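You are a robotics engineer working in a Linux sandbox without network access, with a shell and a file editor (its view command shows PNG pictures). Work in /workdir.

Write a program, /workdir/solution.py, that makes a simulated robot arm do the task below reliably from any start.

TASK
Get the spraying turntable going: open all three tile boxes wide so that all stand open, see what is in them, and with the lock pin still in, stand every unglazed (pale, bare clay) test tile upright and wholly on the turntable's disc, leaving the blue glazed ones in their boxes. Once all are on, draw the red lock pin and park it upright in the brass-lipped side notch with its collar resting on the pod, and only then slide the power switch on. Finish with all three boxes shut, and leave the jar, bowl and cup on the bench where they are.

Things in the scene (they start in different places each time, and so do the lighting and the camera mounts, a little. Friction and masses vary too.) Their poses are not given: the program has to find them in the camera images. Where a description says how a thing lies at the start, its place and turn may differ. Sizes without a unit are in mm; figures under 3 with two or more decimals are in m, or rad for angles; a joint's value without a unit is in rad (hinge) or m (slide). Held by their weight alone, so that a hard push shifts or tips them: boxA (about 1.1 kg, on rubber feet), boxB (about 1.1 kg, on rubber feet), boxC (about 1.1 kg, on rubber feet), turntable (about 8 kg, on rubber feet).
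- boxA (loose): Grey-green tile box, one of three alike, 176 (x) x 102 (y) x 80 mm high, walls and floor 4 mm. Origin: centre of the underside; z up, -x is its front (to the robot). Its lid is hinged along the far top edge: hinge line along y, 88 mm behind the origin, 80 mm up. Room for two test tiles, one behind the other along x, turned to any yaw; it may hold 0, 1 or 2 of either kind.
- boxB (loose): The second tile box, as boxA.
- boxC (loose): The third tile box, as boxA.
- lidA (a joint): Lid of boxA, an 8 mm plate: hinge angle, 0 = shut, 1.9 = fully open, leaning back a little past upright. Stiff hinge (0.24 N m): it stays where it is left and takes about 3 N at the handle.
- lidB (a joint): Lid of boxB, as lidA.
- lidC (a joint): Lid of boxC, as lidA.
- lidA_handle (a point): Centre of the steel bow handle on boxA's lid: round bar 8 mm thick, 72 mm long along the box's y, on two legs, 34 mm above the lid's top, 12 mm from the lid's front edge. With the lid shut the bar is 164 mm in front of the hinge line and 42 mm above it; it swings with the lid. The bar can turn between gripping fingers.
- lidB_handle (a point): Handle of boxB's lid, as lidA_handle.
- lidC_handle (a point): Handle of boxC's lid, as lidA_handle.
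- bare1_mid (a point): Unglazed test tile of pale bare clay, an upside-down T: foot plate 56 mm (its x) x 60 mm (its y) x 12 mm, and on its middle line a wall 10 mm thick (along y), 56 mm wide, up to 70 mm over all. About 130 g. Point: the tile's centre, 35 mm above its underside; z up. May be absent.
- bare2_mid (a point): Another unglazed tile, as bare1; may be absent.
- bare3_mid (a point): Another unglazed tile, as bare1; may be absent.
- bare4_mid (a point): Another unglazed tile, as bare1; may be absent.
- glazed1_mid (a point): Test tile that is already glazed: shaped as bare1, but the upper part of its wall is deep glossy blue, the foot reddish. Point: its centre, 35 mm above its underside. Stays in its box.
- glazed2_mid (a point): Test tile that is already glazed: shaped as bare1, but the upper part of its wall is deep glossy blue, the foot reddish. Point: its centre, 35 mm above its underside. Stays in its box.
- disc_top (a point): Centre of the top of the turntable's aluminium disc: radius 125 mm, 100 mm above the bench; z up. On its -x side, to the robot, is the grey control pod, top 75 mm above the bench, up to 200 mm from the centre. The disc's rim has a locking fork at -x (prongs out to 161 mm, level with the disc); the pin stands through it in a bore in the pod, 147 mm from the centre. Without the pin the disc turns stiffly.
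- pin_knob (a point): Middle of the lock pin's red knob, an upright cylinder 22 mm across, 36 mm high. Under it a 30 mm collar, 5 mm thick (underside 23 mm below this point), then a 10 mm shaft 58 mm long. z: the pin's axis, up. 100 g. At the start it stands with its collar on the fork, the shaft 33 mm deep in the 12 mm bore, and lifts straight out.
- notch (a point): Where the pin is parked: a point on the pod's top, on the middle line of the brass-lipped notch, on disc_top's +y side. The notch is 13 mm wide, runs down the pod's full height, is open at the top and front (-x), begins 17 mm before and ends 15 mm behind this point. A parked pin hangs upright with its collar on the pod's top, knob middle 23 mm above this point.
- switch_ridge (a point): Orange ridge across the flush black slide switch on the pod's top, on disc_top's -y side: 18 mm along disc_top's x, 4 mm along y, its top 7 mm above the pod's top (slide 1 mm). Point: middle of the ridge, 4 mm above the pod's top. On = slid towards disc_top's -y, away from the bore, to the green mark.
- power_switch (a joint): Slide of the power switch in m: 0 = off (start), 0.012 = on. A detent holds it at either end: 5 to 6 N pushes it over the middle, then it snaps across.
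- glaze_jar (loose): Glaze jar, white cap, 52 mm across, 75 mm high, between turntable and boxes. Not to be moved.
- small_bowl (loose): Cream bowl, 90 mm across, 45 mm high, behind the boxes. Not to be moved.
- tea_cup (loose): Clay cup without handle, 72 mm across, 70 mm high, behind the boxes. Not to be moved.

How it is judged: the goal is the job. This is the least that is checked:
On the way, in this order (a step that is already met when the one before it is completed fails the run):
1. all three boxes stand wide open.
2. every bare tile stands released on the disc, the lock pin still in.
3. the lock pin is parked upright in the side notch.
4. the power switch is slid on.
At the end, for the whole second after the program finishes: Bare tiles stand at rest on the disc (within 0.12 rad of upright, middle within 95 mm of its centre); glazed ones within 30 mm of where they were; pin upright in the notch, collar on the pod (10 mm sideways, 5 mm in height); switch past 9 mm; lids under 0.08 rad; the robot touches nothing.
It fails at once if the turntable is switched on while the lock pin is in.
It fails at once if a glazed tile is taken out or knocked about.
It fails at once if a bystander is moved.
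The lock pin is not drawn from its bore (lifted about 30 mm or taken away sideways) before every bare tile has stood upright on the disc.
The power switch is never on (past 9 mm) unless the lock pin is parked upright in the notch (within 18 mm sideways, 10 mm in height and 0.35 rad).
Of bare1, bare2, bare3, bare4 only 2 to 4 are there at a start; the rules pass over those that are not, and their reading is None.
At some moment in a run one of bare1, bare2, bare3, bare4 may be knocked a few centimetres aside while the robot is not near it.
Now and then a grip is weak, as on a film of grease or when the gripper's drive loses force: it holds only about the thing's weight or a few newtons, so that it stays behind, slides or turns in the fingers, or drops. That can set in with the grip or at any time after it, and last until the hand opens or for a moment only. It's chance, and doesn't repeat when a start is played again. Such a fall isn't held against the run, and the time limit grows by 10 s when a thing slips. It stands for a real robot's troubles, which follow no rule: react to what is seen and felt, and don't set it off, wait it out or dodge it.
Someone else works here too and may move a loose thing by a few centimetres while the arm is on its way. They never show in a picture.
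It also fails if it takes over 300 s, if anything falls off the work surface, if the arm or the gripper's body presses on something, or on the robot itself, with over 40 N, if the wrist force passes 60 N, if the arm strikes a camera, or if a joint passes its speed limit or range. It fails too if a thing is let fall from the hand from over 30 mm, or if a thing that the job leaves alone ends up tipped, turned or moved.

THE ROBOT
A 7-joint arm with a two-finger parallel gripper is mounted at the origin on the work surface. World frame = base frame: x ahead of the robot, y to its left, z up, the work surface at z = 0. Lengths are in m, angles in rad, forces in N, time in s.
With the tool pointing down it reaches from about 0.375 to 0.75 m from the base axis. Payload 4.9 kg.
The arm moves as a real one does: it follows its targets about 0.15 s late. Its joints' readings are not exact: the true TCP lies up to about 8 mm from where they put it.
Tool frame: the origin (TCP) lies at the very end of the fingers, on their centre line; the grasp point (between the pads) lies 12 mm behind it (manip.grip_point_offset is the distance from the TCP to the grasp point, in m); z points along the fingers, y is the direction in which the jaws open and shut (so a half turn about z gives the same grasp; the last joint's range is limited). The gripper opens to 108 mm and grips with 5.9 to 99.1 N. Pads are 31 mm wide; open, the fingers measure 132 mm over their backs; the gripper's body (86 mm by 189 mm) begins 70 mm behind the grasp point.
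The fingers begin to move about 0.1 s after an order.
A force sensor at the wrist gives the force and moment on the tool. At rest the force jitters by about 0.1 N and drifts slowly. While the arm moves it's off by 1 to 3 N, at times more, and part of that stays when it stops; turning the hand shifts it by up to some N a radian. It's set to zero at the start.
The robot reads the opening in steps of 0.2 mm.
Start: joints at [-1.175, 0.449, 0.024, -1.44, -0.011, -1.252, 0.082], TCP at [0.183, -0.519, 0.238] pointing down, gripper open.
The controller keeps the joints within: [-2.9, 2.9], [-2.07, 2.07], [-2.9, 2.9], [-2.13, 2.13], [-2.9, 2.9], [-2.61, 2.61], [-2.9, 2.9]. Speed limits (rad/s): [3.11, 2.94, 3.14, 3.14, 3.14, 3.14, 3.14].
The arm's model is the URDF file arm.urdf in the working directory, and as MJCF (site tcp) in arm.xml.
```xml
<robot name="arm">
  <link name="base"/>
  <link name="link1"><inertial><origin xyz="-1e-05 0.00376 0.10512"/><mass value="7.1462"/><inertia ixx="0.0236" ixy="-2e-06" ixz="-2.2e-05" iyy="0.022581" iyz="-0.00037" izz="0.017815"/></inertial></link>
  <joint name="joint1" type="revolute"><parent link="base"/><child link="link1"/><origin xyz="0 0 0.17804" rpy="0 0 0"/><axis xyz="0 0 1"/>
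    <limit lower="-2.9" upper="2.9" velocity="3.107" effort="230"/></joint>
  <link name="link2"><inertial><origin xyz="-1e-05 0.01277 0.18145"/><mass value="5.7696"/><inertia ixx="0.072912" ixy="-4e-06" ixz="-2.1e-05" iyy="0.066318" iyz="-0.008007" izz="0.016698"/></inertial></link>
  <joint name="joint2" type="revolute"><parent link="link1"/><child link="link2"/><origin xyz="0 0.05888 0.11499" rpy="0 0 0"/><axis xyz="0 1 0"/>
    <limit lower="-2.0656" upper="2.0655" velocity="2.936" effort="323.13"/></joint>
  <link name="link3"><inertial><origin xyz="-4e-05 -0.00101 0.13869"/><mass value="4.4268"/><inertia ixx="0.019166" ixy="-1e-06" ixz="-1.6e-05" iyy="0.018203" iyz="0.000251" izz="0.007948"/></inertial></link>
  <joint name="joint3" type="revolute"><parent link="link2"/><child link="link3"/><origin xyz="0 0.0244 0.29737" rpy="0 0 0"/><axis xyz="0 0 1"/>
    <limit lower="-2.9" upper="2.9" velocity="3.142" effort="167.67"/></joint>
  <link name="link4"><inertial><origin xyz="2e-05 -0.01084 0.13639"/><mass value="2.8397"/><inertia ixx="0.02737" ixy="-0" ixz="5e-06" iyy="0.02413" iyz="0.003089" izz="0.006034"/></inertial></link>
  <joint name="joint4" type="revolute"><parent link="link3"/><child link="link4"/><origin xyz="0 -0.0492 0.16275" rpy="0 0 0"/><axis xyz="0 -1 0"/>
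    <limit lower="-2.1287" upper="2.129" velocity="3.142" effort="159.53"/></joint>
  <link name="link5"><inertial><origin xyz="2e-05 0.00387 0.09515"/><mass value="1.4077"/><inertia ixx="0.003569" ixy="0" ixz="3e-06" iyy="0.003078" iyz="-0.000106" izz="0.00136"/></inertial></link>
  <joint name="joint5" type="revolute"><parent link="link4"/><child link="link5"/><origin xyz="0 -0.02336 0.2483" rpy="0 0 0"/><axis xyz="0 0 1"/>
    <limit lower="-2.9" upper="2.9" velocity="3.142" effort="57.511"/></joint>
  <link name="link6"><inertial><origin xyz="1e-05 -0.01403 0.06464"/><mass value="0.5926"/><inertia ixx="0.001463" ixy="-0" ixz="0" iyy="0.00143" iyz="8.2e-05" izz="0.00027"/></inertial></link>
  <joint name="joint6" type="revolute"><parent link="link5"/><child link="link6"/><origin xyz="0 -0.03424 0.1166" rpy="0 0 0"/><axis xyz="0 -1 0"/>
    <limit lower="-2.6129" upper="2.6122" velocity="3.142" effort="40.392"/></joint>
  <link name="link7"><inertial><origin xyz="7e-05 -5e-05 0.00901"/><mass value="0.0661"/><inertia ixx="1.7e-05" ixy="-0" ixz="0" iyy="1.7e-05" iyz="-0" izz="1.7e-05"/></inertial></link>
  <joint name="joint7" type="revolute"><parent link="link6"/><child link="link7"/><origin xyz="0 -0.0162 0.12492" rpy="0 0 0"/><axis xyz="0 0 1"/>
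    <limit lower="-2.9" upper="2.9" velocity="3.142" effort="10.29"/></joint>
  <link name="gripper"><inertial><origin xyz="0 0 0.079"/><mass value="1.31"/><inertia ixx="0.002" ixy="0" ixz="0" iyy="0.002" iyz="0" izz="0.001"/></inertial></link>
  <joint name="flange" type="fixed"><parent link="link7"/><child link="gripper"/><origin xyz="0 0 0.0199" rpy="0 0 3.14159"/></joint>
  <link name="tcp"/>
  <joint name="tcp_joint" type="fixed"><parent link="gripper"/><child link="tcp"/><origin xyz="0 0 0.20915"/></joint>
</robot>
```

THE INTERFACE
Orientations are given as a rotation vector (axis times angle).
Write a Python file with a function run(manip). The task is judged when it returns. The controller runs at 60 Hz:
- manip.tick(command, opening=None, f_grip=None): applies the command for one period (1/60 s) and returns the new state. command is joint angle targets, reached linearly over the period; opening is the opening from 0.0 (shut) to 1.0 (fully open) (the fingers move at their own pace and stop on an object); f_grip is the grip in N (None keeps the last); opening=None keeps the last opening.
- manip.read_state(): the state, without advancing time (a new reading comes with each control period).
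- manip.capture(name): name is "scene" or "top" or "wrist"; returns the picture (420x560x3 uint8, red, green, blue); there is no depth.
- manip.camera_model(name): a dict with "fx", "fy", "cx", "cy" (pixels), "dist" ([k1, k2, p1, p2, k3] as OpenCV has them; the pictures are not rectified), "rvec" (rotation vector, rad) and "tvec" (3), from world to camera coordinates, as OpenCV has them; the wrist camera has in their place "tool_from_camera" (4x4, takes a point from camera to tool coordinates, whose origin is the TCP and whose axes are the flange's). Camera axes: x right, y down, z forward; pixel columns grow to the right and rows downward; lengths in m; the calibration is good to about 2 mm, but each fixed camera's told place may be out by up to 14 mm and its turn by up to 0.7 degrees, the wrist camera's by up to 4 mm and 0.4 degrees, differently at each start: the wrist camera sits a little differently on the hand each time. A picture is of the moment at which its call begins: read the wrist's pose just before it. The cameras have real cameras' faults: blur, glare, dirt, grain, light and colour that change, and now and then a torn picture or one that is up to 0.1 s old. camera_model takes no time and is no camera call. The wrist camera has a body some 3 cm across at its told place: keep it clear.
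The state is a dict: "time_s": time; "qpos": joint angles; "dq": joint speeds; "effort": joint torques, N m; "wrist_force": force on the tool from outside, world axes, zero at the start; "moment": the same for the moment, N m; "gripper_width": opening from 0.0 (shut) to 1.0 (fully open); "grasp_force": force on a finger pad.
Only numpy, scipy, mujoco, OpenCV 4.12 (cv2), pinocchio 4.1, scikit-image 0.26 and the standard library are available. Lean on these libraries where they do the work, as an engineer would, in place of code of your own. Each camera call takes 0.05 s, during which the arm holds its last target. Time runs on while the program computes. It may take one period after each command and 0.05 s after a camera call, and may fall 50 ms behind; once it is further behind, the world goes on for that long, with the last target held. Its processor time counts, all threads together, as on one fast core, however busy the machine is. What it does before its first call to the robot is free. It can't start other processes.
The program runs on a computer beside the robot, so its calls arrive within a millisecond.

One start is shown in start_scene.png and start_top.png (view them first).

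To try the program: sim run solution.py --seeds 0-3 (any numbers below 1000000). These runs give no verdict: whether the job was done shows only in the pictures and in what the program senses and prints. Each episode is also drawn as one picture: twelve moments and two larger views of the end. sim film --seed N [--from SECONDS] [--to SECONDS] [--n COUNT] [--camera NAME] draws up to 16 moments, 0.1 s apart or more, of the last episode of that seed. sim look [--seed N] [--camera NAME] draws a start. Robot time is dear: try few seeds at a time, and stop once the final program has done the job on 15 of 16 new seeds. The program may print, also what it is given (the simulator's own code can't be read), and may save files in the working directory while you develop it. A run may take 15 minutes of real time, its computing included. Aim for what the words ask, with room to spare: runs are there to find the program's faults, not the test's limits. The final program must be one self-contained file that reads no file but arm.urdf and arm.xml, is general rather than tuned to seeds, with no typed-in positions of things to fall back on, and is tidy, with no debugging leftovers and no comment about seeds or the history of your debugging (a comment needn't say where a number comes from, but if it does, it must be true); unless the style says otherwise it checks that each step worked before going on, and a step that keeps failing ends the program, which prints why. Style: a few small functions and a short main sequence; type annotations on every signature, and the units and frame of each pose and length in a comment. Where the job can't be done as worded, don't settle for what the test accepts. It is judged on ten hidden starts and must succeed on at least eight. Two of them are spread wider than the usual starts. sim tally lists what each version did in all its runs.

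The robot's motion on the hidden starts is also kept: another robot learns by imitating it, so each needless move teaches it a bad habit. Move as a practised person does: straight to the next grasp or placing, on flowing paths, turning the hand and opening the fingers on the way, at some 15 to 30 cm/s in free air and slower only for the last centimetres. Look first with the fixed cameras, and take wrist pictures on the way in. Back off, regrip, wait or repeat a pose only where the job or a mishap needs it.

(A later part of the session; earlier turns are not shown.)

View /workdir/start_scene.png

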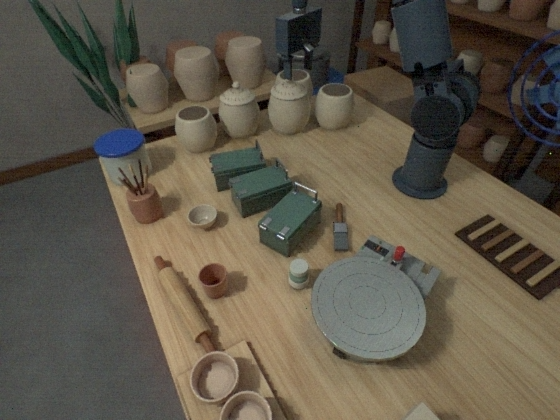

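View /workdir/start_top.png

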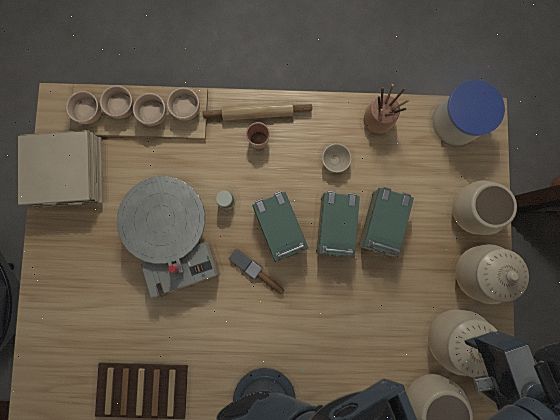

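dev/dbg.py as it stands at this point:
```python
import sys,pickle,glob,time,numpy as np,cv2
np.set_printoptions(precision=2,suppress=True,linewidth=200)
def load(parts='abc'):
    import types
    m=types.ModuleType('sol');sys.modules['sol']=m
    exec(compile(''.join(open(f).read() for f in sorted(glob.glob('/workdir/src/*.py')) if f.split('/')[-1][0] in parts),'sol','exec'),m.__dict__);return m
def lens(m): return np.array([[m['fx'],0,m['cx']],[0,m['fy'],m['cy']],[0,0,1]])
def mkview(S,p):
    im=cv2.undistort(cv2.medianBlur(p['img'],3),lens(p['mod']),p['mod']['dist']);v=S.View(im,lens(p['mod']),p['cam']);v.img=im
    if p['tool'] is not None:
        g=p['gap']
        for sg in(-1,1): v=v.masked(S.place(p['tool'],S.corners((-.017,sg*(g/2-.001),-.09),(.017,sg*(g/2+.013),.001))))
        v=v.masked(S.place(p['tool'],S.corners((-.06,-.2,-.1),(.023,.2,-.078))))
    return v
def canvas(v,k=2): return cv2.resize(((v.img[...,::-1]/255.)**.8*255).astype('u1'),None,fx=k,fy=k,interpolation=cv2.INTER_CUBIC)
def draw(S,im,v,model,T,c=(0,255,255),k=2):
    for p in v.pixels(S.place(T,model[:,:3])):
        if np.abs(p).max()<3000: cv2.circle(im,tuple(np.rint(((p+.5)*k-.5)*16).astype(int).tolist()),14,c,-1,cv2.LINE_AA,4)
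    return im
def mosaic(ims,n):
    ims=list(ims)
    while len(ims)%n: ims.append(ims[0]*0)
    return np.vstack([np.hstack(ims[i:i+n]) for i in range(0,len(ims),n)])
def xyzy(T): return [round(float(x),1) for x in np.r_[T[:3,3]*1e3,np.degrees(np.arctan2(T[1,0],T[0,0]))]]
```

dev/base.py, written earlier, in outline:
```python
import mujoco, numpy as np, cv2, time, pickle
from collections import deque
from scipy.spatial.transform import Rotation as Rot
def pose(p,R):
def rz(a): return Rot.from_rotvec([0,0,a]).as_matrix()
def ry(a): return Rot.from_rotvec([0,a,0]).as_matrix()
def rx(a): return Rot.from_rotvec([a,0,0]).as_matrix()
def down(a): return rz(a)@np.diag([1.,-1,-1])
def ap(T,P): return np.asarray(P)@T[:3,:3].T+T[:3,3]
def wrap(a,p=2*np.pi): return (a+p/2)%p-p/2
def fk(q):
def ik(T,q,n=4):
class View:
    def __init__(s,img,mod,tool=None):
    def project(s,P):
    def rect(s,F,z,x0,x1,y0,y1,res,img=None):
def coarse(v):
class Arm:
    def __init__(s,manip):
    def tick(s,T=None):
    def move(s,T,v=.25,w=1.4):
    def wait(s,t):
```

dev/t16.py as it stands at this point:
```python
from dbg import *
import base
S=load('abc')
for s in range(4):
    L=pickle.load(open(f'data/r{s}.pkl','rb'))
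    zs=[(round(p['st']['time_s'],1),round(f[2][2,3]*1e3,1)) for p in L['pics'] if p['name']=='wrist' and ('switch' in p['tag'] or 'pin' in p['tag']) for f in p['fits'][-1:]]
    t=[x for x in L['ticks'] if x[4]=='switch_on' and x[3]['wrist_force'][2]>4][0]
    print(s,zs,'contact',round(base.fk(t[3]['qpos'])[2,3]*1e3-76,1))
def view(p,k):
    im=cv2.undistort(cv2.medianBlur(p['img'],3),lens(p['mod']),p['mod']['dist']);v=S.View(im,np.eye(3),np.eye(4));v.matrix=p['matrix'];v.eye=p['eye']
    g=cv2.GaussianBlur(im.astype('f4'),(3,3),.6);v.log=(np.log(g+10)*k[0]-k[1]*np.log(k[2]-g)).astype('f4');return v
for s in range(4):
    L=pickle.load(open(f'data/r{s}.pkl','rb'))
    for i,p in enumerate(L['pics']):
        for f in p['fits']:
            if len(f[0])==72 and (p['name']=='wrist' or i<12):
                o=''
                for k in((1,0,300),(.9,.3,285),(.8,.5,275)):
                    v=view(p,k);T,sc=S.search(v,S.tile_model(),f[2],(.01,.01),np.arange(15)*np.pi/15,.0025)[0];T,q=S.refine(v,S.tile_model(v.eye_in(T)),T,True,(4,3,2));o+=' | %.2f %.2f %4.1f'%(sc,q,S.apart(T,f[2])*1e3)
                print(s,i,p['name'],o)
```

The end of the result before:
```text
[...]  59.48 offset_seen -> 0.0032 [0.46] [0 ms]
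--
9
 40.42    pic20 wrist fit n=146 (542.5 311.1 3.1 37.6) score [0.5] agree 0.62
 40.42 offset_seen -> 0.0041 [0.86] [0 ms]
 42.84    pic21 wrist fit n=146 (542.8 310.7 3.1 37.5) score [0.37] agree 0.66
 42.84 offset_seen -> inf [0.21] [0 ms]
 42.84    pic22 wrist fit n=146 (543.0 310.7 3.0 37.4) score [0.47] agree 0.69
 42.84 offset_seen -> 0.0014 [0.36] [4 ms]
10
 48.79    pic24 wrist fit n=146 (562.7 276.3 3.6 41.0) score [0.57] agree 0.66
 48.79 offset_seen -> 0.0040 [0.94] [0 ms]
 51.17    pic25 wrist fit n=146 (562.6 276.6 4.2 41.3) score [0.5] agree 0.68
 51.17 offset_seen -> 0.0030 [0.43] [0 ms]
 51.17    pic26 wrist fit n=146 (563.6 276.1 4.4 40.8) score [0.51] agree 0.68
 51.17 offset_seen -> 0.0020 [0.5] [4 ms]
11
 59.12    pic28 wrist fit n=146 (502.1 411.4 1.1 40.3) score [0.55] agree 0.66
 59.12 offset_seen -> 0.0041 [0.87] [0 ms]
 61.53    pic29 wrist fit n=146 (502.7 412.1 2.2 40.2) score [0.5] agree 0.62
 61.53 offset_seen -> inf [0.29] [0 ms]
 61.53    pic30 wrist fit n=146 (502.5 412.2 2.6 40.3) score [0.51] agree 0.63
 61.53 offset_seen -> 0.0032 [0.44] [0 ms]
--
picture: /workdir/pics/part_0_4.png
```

```bash
cd /workdir; python3 dev/show.py 5 pics 20,21,22,27 2; cp pics/a.png pics/b.png; python3 dev/show.py 7 pics 28,29,30,32 2; python3 dev/show.py 5 tk 41 44.5 6; python3 dev/show.py 7 tk 57 58.8 4
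```

View /workdir/pics/a.png

View /workdir/pics/b.png

```text
41.00 [369.6 307.5 189.3] [378.3 303.9 169.3] F [ 1.  -1.1 -1.4] w21.7/0 g20.0 park_pin
41.10 [351.9 314.8 198.3] [373.1 306.  183.2] F [ 0.5 -0.8 -0.3] w21.7/0 g20.0 park_pin
41.20 [331.8 323.1 198.3] [359.9 312.2 194.4] F [ 0.2 -0.3 -0. ] w21.7/0 g20.0 park_pin
41.30 [318.  328.8 190.7] [341.3 320.3 198.8] F [-0.2 -1.2 -0.2] w21.7/0 g20.0 park_pin
41.40 [311.7 331.4 180. ] [325.  327.1 195.1] F [-1.   0.3 -0.1] w21.7/0 g20.0 park_pin
41.50 [309.9 332.1 169.5] [315.2 331.1 185.9] F [-0.3 -0.1 -0.4] w21.7/0 g20.0 park_pin
41.60 [309.8 332.2 160.3] [311.2 332.3 174.7] F [-0.5 -1.1 -0.9] w21.7/0 g12.0 park_pin
41.70 [309.7 332.2 153.7] [310.1 332.2 164.2] F [-0.6 -0.9 -1.2] w21.7/0 g12.0 park_pin
41.80 [309.7 332.2 149.8] [310.1 331.8 156.3] F [-0.2 -1.1 -1.5] w21.7/0 g12.0 park_pin
41.90 [309.7 332.2 146.8] [310.1 331.7 151.4] F [-0.1 -0.4 -1.1] w21.7/0 g12.0 park_pin
42.00 [309.7 332.2 143.5] [310.1 332.  148.2] F [-0.1 -0.9 -0.6] w21.7/0 g12.0 park_pin
42.10 [309.7 332.2 138.7] [310.1 332.3 145.1] F [-0.5 -0.7 -0.6] w21.7/0 g12.0 park_pin
42.20 [309.7 332.2 132.4] [310.  332.4 140.9] F [-0.4 -1.  -0.3] w21.7/0 g12.0 park_pin
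42.30 [309.7 332.2 125.5] [309.9 332.4 135.1] F [-0.4 -0.7 -1.1] w21.7/0 g12.0 park_pin
42.40 [309.7 332.2 118.5] [309.8 332.3 128.3] F [ 0.1 -0.8 -1.2] w21.7/0 g12.0 park_pin
42.50 [309.7 332.2 111.5] [309.7 332.2 121.2] F [-0.4 -0.9 -1.6] w21.7/0 g12.0 park_pin
42.60 [309.7 332.2 104.5] [309.7 332.2 114.2] F [-0.4 -0.2 -1. ] w21.7/0 g12.0 park_pin
42.70 [309.7 332.2  98.6] [309.7 332.2 107.3] F [-0.   0.4 -1. ] w21.7/0 g12.0 park_pin
42.80 [309.7 332.2  94.9] [309.7 332.1 101. ] F [-0.6 -0.9 -1. ] w21.7/0 g12.0 park_pin
42.90 [309.7 332.2  93. ] [309.6 332.   96.5] F [-0.  -0.7 -1.2] w21.7/0 g12.0 park_pin
43.00 [309.7 332.2  91.4] [309.7 332.1  93.9] F [-0.  -0.2 -1.2] w21.7/0 g12.0 park_pin
43.10 [309.7 332.2  89.8] [309.8 332.3  92.3] F [-0.4 -0.6 -0.9] w21.7/0 g12.0 park_pin
43.20 [309.7 332.2  88.2] [309.8 332.4  90.7] F [-0.2 -0.6 -1.1] w21.7/0 g12.0 park_pin
43.30 [309.7 332.2  86.6] [309.8 332.3  89. ] F [ 0.3 -1.3  1.2] w21.7/0 g12.0 park_pin
43.40 [309.7 332.2  85. ] [309.9 332.4  87.5] F [-0.1 -0.7  1.2] w21.7/0 g12.0 park_pin
43.50 [309.7 332.2  83.4] [309.9 332.4  85.8] F [ 0.1 -0.6  1.3] w21.7/0 g12.0 park_pin
43.60 [309.7 332.2  81.8] [309.8 332.3  84.1] F [-0.1 -1.   1.2] w21.7/0 g12.0 park_pin
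43.70 [309.8 332.3  82.8] [309.9 332.4  82.7] F [-1.6 -1.4 16.8] w21.7/34 g16.9 park_pin
43.80 [309.8 332.3  82.8] [310.2 332.6  82.5] F [-0.2 -0.8 18.5] w22.5/34 g8.9 park_pin
43.90 [309.8 332.3  83.4] [310.1 332.4  82.4] F [-0.3 -0.9  0. ] w31.2/34 g0.0 park_pin
44.00 [309.8 332.3  89.3] [309.6 331.9  82.5] F [ 0.  -0.7 -0.4] w33.7/34 g0.0 park_pin
44.10 [309.8 332.3 103.4] [308.9 330.9  85.9] F [-0.1 -1.  -1.1] w33.9/0 g0.0 switch_on/approach
44.20 [311.1 331.2 123.2] [309.1 331.2  97.1] F [-0.7 -1.5 -0. ] w32.5/0 g0.0 switch_on/approach
44.30 [317.5 325.4 143.6] [310.  331.2 114.7] F [-0.6 -0.9 -2.7] w21.7/0 g1.7 switch_on/approach
44.40 [331.2 313.1 160.8] [314.3 328.2 134.7] F [-3.9  2.3 -3.4] w21.0/0 g12.2 switch_on/approach
44.50 [349.1 297.  171.3] [324.7 319.9 153.3] F [-1.7  1.1 -0.1] w13.7/0 g0.4 switch_on/approach
57.00 [441.9 168.8  95.6] [441.6 168.8 108.5] F [-0.1 -0.6 -1.1] w0.5/0 g0.0 switch_on
57.07 [442.  168.9  91.3] [441.6 168.9 102.1] F [-0.7 -0.7 -0.2] w0.5/0 g0.0 switch_on
57.13 [442.  168.9  88.3] [441.6 168.9  96.5] F [-0.6  0.1 -0.3] w0.5/0 g0.0 switch_on
57.20 [442.  168.9  86.4] [441.6 168.9  92.1] F [-0.6 -0.6 -0.1] w0.5/0 g0.0 switch_on
57.27 [442.  168.9  84.7] [441.6 168.9  88.9] F [-0.3 -0.3 -0.2] w0.5/0 g0.0 switch_on
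57.33 [442.  168.9  83.3] [441.8 169.   86.8] F [-0.3  0.4 -0.5] w0.5/0 g0.0 switch_on
57.40 [442.  168.9  82.3] [442.  169.1  85.2] F [-0.2 -0.3 -0.4] w0.5/0 g0.0 switch_on
57.47 [442.  168.9  81.8] [442.1 169.1  83.9] F [-0.4 -0.  -0.1] w0.5/0 g0.0 switch_on
57.53 [442.1 168.8  81.6] [442.1 169.   82.9] F [-0.6 -0.1 -0.2] w0.5/0 g0.0 switch_on
57.60 [442.4 168.3  81.6] [442.1 169.   82.3] F [-0.6  0.  -0.2] w0.5/0 g0.0 switch_on
57.67 [443.  167.3  81.6] [442.2 168.8  82. ] F [-0.4  0.2 -0.2] w0.5/0 g0.0 switch_on
57.73 [443.7 166.   81.6] [442.4 168.2  81.8] F [-0.4  0.3 -0.5] w0.5/0 g0.0 switch_on
57.80 [444.5 164.6  81.6] [442.8 167.3  81.7] F [-0.7  0.3 -0. ] w0.5/0 g0.0 switch_on
57.87 [445.3 163.2  81.6] [443.2 165.9  81.5] F [-0.5 -0.1 -0.3] w0.5/0 g0.0 switch_on
57.93 [446.2 161.7  81.6] [444.  164.7  81.5] F [-2.7  2.2  1.6] w0.5/0 g1.8 switch_on
58.00 [447.  160.3  81.6] [444.6 163.6  81.5] F [-4.3  3.7  2.2] w0.5/0 g2.6 switch_on
58.07 [447.8 158.8  81.6] [445.4 162.3  81.5] F [-5.   3.9  2.5] w0.5/0 g2.7 switch_on
58.13 [448.6 157.6  81.6] [446.2 160.8  81.5] F [-3.6  1.7  2.4] w0.5/0 g1.5 switch_on
58.20 [449.1 156.6  81.6] [447.4 159.3  81.5] F [-0.9  0.3 -0.3] w0.5/0 g0.0 switch_on
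58.27 [449.4 156.1  81.6] [448.5 158.   81.6] F [-0.4  0.1 -0. ] w0.5/0 g0.0 switch_on
58.33 [449.5 156.   81.9] [449.1 157.   81.6] F [-0.6  0.2 -0.3] w0.5/0 g0.0 switch_on
58.40 [449.4 156.1  83.6] [449.5 156.5  81.6] F [-0.2 -0.1 -0.3] w0.5/0 g0.0 switch_on
58.47 [449.2 156.4  88.2] [449.3 156.1  81.8] F [-0.4  0.1 -0.6] w0.5/0 g0.0 switch_on
58.53 [448.9 157.   95.7] [448.8 155.9  83.3] F [-0.3 -0.3 -0.6] w0.5/0 g0.0 switch_on
58.60 [448.5 157.7 105.6] [448.4 155.9  87.6] F [-0.1 -0.6 -1. ] w0.5/0 g0.0 switch_on
58.67 [448.  158.5 116.2] [448.3 156.3  95. ] F [-0.1 -0.8 -1.3] w0.5/0 g0.0 switch_on
58.73 [447.6 159.3 126.8] [448.4 157.2 104.6] F [ 0.2 -0.6  0.3] w0.5/0 g0.0 switch_on
58.80 [447.1 160.1 137.4] [448.3 158.1 115.1] F [-0.4  0.4 -0.5] w0.5/0 g0.0 switch_on
```

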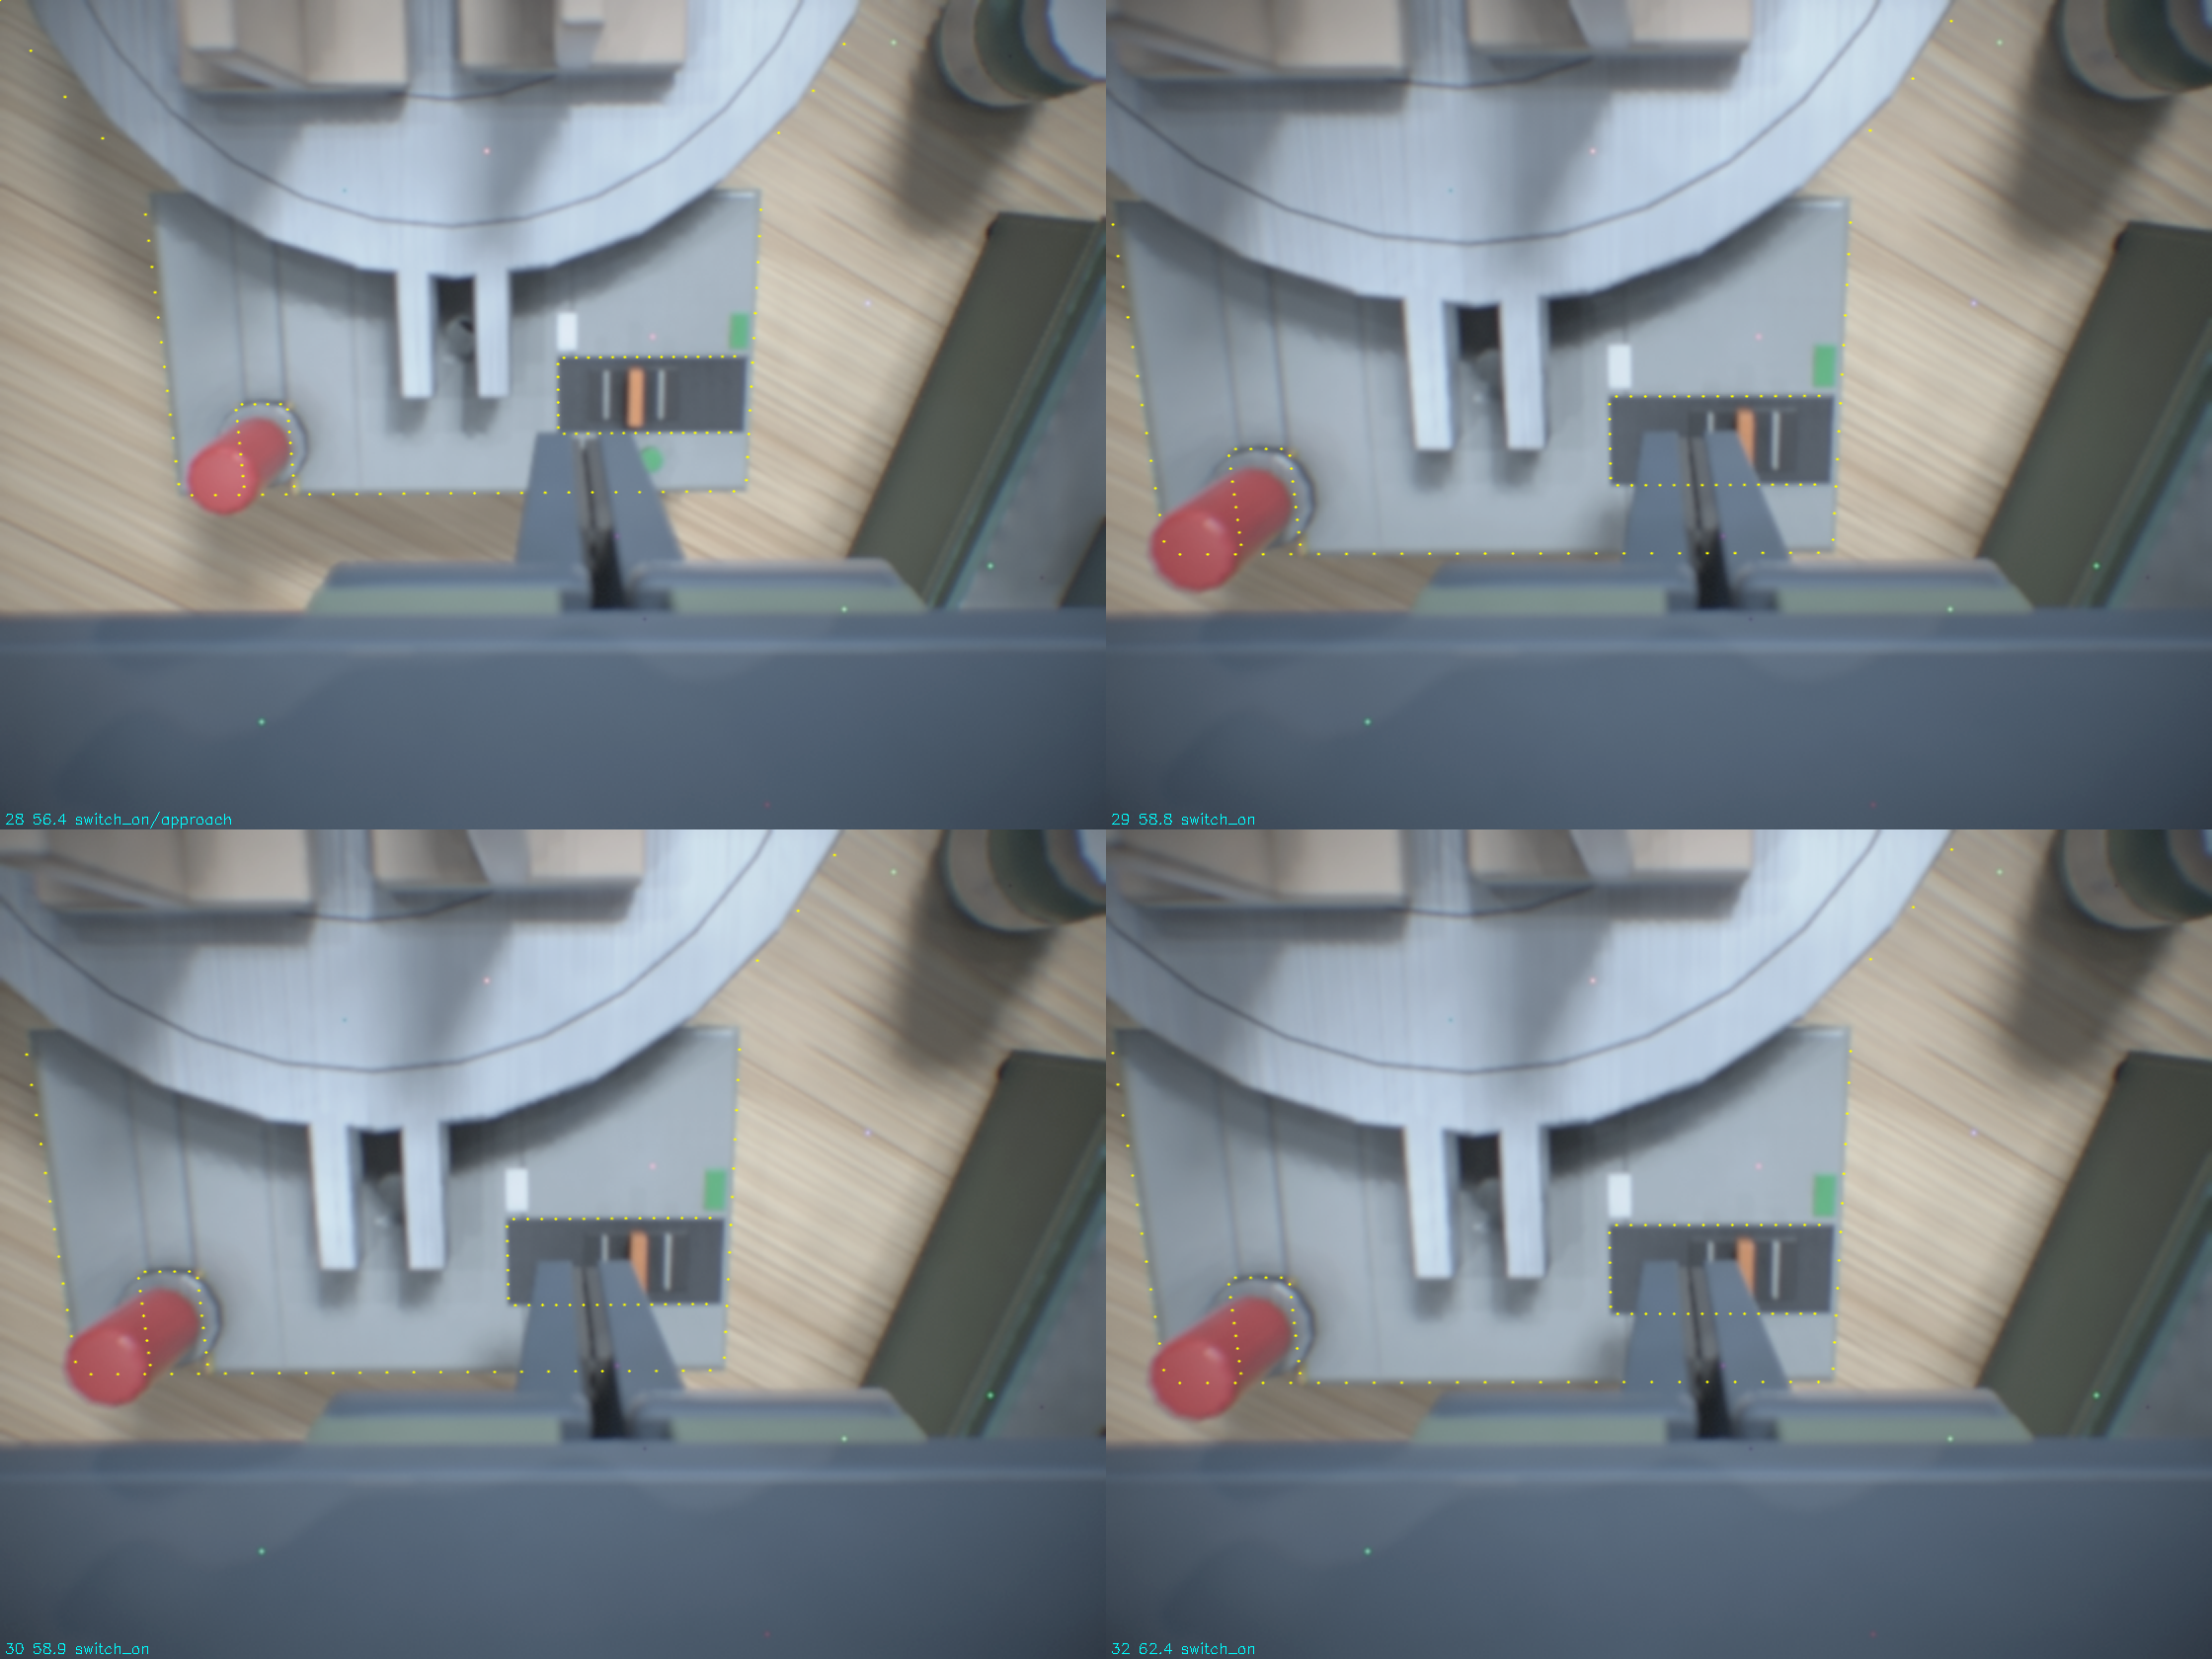

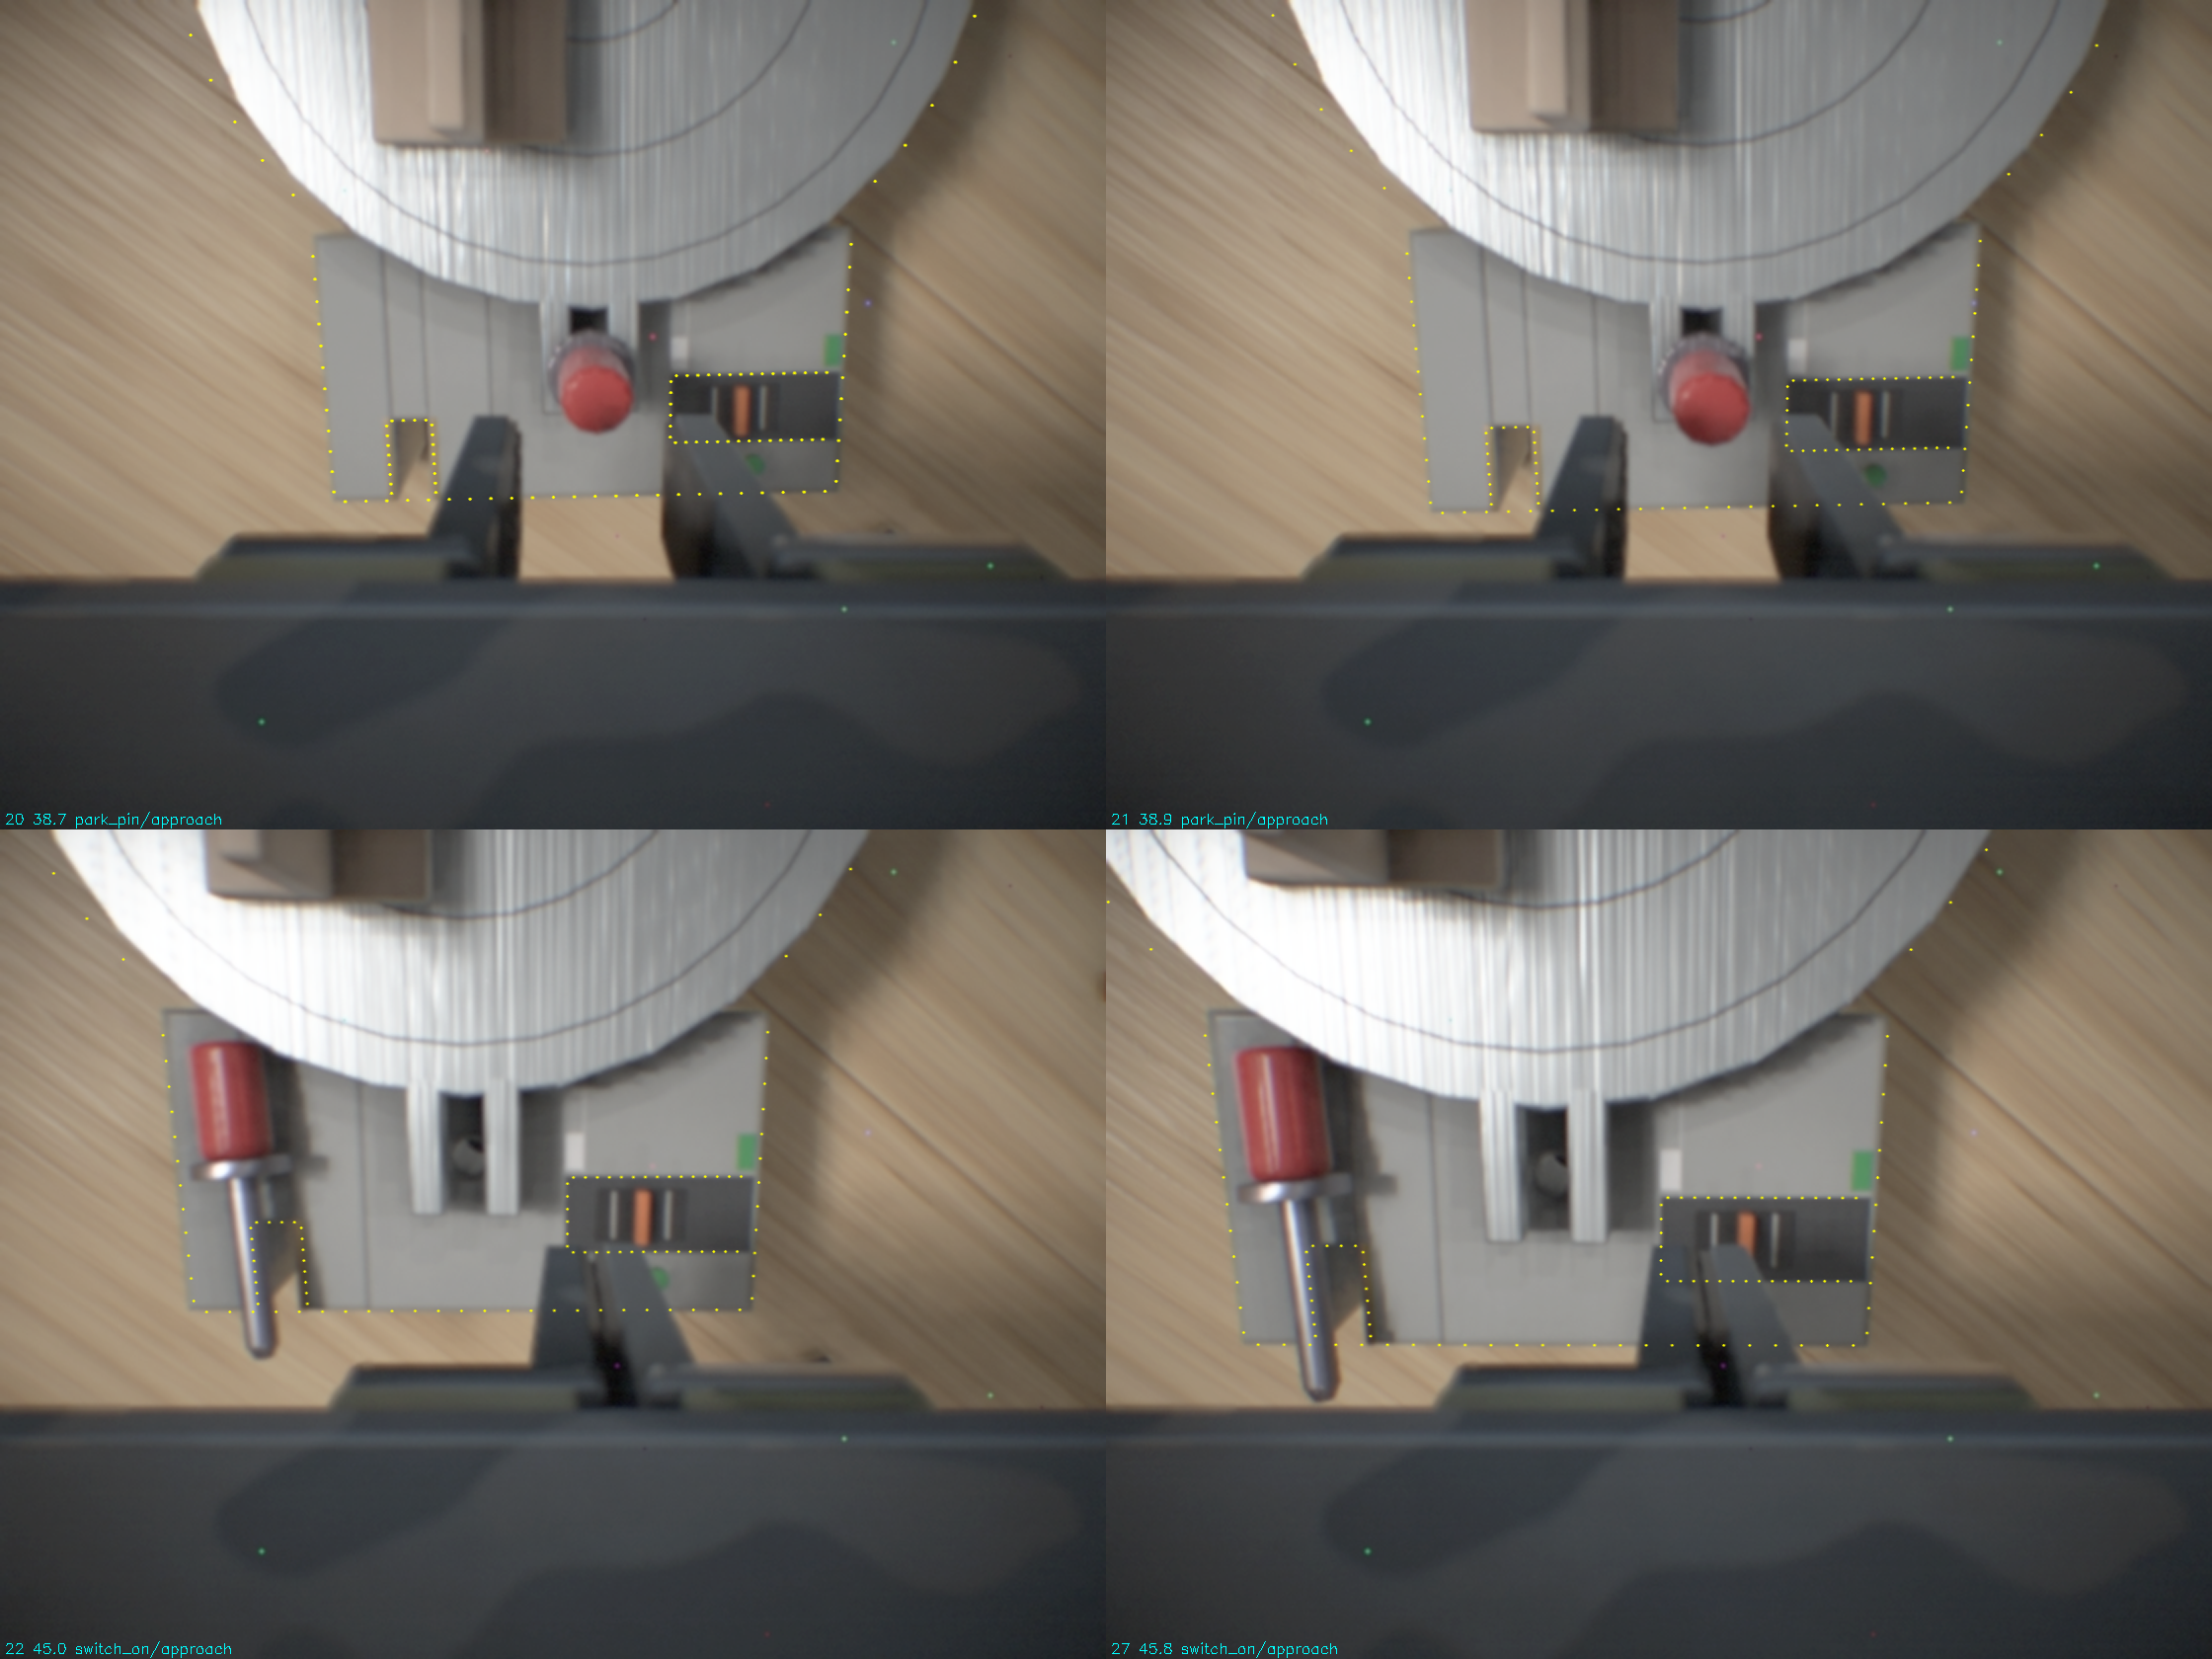

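```bash
cd /workdir; cat > dev/t17.py <<'E'
from dbg import *
import base
S=load('abc')
def view(p):
    im=cv2.undistort(cv2.medianBlur(p['img'],3),lens(p['mod']),p['mod']['dist']);v=S.View(im,np.eye(3),np.eye(4));v.matrix=p['matrix'];v.eye=p['eye']
    if p['name']=='wrist':
        T=base.fk(p['st']['qpos']);g=p['st']['gripper_width']*.108
        for sg in(-1,1): v.hide(S.place(T,S.corners((-.017,sg*(g/2-.001),-.09),(.017,sg*(g/2+.013),.001))))
        v.hide(S.place(T,S.corners((-.06,-.2,-.1),(.023,.2,-.078))))
    return v
if __name__=='__main__':
  M=S.turntable_model();extra=[S.edges([(-.174,S.RIDGE[1]-.002,.082),(-.158,S.RIDGE[1]-.002,.082)],S.WARM,.003),S.edges([(-.158,S.RIDGE[1]+.002,.082),(-.174,S.RIDGE[1]+.002,.082)],S.WARM,.003),
   S.edges([(-.147-.002,.011,.141),(-.151,.0105,.141)],-S.GREEN,.001),S.edges([(-.151,-.0105,.141),(-.149,-.011,.141)],-S.GREEN,.001),S.edges([(-.158,.002,.141),(-.158,-.002,.141)],-S.GREEN,.001)]
  A=np.vstack([M]+extra);R=[]
  for s in range(12):
    L=pickle.load(open(f'data/r{s}.pkl','rb'))
    ps=[p for p in L['pics'] if p['tag']=='park_pin/approach']
    if not ps: continue
    p=ps[-1];v=view(p);T,q=S.refine(v,M,p['fits'][-1][2]);px,n,st=S.edge_profiles(v,A,T,4);ok=np.isfinite(st).all(1)&(np.nan_to_num(st).max(1)>.3);off=np.nan_to_num(st).argmax(1)/2-4
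    d=np.linalg.norm(S.place(T,A[:,:3])-v.eye,axis=1)/431.7*1e3;R.append(np.where(ok,off*d,np.nan))
    tk=[t for t in L['ticks'] if t[4]=='park_pin'];i=next(i for i,t in enumerate(tk) if t[3]['grasp_force']>10)
    print(s,xyzy(T),round(q,2),'grip F',(T[:3,:3].T@(tk[i+6][3]['wrist_force']-tk[i-6][3]['wrist_force'])).round(1))
  R=np.array(R);key=[(round(r[2],3),round(r[3]),round(r[4]),round(r[0] if abs(r[4])>.9 else r[1],4)) if abs(r[2]-.1)>1e-4 else ('rim',) for r in A]
  for k in dict.fromkeys(key):
    m=np.array([x==k for x in key]);print(k,m.sum(),'outward %.2f'%np.nanmedian(R[:,m]),'sd %.2f'%np.nanstd(np.nanmedian(R[:,m],1)))
E
python3 dev/t17.py 2>&1 | grep -v -i -e warn -e 'm.sum'; for s in 3 6 7 8 9 10 11; do python3 dev/show.py $s ev | grep -e plan_grasp -e plan_spot -e lid_angle| cut -c1-110; done
```

```text
0 [492.4, 376.2, 1.2, 40.4] 0.66 grip F [-0.4 -2.   1.8]
1 [506.8, 350.3, 1.4, 29.8] 0.68 grip F [-1.1 -1.1  8.6]
2 [550.5, 271.8, 1.6, 34.1] 0.75 grip F [-0.5 -0.9  3.6]
3 [530.6, 383.9, 2.6, 41.3] 0.73 grip F [-0.4 -1.4  3.6]
4 [523.1, 291.3, 3.0, 28.2] 0.79 grip F [-0.1 -1.1  0.4]
5 [493.2, 396.3, 1.7, 38.9] 0.77 grip F [-0.1 -1.  -0.1]
6 [514.0, 405.3, 2.5, 37.7] 0.69 grip F [-1.2 -1.3  7. ]
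7 [565.0, 286.0, 1.1, 29.9] 0.68 grip F [-0.7 -0.1  3.3]
8 [488.7, 348.9, 2.5, 30.2] 0.68 grip F [-0.5 -0.4  2.1]
9 [542.2, 310.9, 2.2, 37.6] 0.65 grip F [-0.6 -0.   3.5]
10 [562.0, 275.9, 1.7, 41.0] 0.65 grip F [-0.5 -1.4  3.2]
11 [502.4, 411.0, 1.3, 40.2] 0.66 grip F [-0.6 -0.1  2.2]
('rim',) 42 outward -2.70 sd 0.45
(np.float64(0.075), -1, 0, np.float64(0.096)) 12 outward -0.37 sd 0.23
(np.float64(0.075), 0, -1, np.float64(-0.2)) 24 outward 0.00 sd 0.17
(np.float64(0.075), 1, 0, np.float64(-0.096)) 12 outward 0.00 sd 0.08
(np.float64(0.075), 0, 1, np.float64(-0.153)) 15 outward 0.00 sd 0.00
(np.float64(0.075), -1, 0, np.float64(-0.0325)) 6 outward 0.00 sd 0.40
(np.float64(0.075), 0, -1, np.float64(-0.179)) 15 outward 0.00 sd 0.23
(np.float64(0.075), 1, 0, np.float64(0.057)) 8 outward 2.27 sd 0.30
(np.float64(0.075), 0, 1, np.float64(-0.168)) 4 outward 0.35 sd 0.35
(np.float64(0.075), -1, 0, np.float64(0.074)) 8 outward 0.79 sd 0.48
(np.float64(0.082), 1, 0, np.float64(-0.0595)) 5 outward 1.10 sd 0.39
(np.float64(0.082), -1, 0, np.float64(-0.0555)) 5 outward 1.05 sd 0.27
(np.float64(0.141), -1, 0, np.float64(0.0109)) 1 outward -2.33 sd 0.02
(np.float64(0.141), -1, 0, np.float64(0.0106)) 1 outward -2.34 sd 0.02
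(np.float64(0.141), 1, 0, np.float64(-0.0106)) 1 outward -1.49 sd 0.31
(np.float64(0.141), 1, 0, np.float64(-0.0109)) 1 outward -1.17 sd 0.40
(np.float64(0.141), 0, -1, np.float64(-0.158)) 4 outward -2.36 sd 0.02
 18.14 plan_grasp -> tile (464.2 86.3 6.6 42.2) [0.0, 0.0, 0.0, 0.0, 32.0, 32.0] [8 ms]
 21.32 plan_spot -> (35.0 35.0 100.0 0.0) [2 ms]
 24.64 plan_grasp -> tile (512.7 -61.6 4.6 150.5) [0.0, 0.0, 0.0, 180.0, 32.0, 32.0] [5 ms]
 28.84 plan_spot -> (-35.0 35.0 100.0 180.0) [8 ms]
 32.62 plan_grasp -> tile (537.2 -202.3 4.9 -6.0) [0.0, 0.0, 0.0, 0.0, 32.0, 32.0] [7 ms]
 37.17 plan_spot -> (35.0 -35.0 100.0 0.0) [3 ms]
 52.99 lid_angle -> 1.840 [12 ms]
 59.02 lid_angle -> 1.840 [16 ms]
 59.24 lid_angle -> 1.841 [12 ms]
 65.21 lid_angle -> 1.841 [12 ms]
 18.16 plan_grasp -> tile (453.4 47.7 5.4 175.2) [0.0, 0.0, 0.0, 180.0, 32.0, 32.0] [8 ms]
 21.82 plan_spot -> (35.0 35.0 100.0 180.0) [3 ms]
 25.39 plan_grasp -> tile (523.0 -75.3 4.9 17.1) [0.0, 0.0, 0.0, 0.0, 32.0, 32.0] [8 ms]
 29.73 plan_spot -> (-35.0 35.0 100.0 0.0) [4 ms]
 33.74 plan_grasp -> tile (612.5 -83.6 4.9 172.5) [0.0, 0.0, -12.0, 180.0, 32.0, 32.0] [11 ms]
 38.01 plan_spot -> (35.0 -35.0 100.0 180.0) [6 ms]
 42.21 plan_grasp -> tile (513.1 -253.3 4.9 47.1) [0.0, 0.0, 0.0, 0.0, 32.0, 32.0] [8 ms]
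 46.96 plan_spot -> (-35.0 -35.0 100.0 90.0) [2 ms]
 62.36 lid_angle -> 1.839 [8 ms]
 68.61 lid_angle -> 1.841 [8 ms]
 75.12 lid_angle -> 1.841 [16 ms]
 17.75 plan_grasp -> tile (456.9 -24.7 6.3 166.5) [0.0, 0.0, 0.0, 180.0, 32.0, 32.0] [4 ms]
 21.40 plan_spot -> (35.0 35.0 100.0 180.0) [2 ms]
 24.92 plan_grasp -> tile (542.8 -14.1 6.3 148.5) [20.0, 0.0, -18.0, 180.0, 32.0, 40.0] [9 ms]
 28.67 plan_spot -> (-35.0 35.0 100.0 180.0) [4 ms]
 32.10 plan_grasp -> tile (540.9 -199.1 5.3 -12.0) [0.0, 0.0, -12.0, 0.0, 32.0, 32.0] [9 ms]
 36.30 plan_spot -> (35.0 -35.0 100.0 0.0) [5 ms]
 40.57 plan_grasp -> tile (508.6 -356.9 6.6 10.9) [-10.0, 0.0, -6.0, 0.0, 32.0, 32.0] [10 ms]
 45.35 plan_spot -> (-35.0 -35.0 100.0 0.0) [4 ms]
 17.71 plan_grasp -> tile (568.3 -10.3 3.9 140.6) [0.0, 0.0, 0.0, 180.0, 32.0, 32.0] [4 ms]
 21.36 plan_spot -> (35.0 35.0 100.0 180.0) [6 ms]
 24.96 plan_grasp -> tile (638.2 -9.5 3.9 76.9) [0.0, -16.0, 0.0, 0.0, 32.0, 32.0] [12 ms]
 28.88 plan_spot -> (-35.0 35.0 100.0 90.0) [2 ms]
 32.46 plan_grasp -> tile (453.8 -285.0 5.3 -24.3) [0.0, 0.0, 0.0, 0.0, 32.0, 32.0] [6 ms]
 37.17 plan_spot -> (35.0 -35.0 100.0 0.0) [4 ms]
 41.38 plan_grasp -> tile (514.8 -343.0 5.3 -31.4) [0.0, 0.0, -12.0, 0.0, 32.0, 32.0] [7 ms]
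 46.19 plan_spot -> (-35.0 -35.0 100.0 0.0) [5 ms]
 17.61 plan_grasp -> tile (611.9 2.6 5.7 -0.2) [0.0, 0.0, -12.0, 0.0, 32.0, 32.0] [12 ms]
 20.96 plan_spot -> (35.0 35.0 100.0 0.0) [5 ms]
 24.51 plan_grasp -> tile (381.0 -269.4 5.4 -14.4) [0.0, 0.0, 0.0, 0.0, 32.0, 32.0] [9 ms]
 29.27 plan_spot -> (-35.0 35.0 100.0 0.0) [2 ms]
 44.83 lid_angle -> 1.841 [16 ms]
 51.19 lid_angle -> 1.840 [8 ms]
 57.52 lid_angle -> 1.839 [16 ms]
 17.51 plan_grasp -> tile (560.6 -63.0 4.3 97.3) [0.0, 0.0, 0.0, 180.0, 32.0, 32.0] [8 ms]
 21.52 plan_spot -> (35.0 35.0 100.0 90.0) [5 ms]
 24.99 plan_grasp -> tile (655.9 -100.2 4.3 -23.0) [0.0, 0.0, -18.0, 0.0, 32.0, 32.0] [6 ms]
 28.93 plan_spot -> (-35.0 35.0 100.0 0.0) [7 ms]
 32.52 plan_grasp -> tile (406.8 -361.6 -0.2 7.7) [-20.0, -20.0, -12.0, 0.0, 19.0, 40.0] [8 ms]
 37.38 plan_spot -> (35.0 -35.0 100.0 0.0) [3 ms]
 53.31 lid_angle -> 1.840 [12 ms]
 59.64 lid_angle -> 1.840 [12 ms]
 65.86 lid_angle -> 1.832 [8 ms]
 17.95 plan_grasp -> tile (552.0 -83.6 5.1 -1.7) [0.0, 0.0, 0.0, 0.0, 32.0, 32.0] [8 ms]
 21.52 plan_spot -> (35.0 35.0 100.0 0.0) [5 ms]
 25.52 plan_grasp -> tile (634.8 -106.5 5.1 23.1) [-10.0, 0.0, -18.0, 0.0, 32.0, 32.0] [10 ms]
 30.02 plan_spot -> (-35.0 35.0 100.0 0.0) [5 ms]
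 34.18 plan_grasp -> tile (515.9 -211.4 4.1 132.9) [0.0, 0.0, 0.0, 180.0, 32.0, 32.0] [4 ms]
 38.85 plan_spot -> (35.0 -35.0 100.0 180.0) [5 ms]
 43.32 plan_grasp -> tile (605.6 -251.7 4.1 -33.7) [0.0, 0.0, -12.0, 0.0, 32.0, 32.0] [37 ms]
 48.05 plan_spot -> (-35.0 -35.0 100.0 0.0) [7 ms]
```

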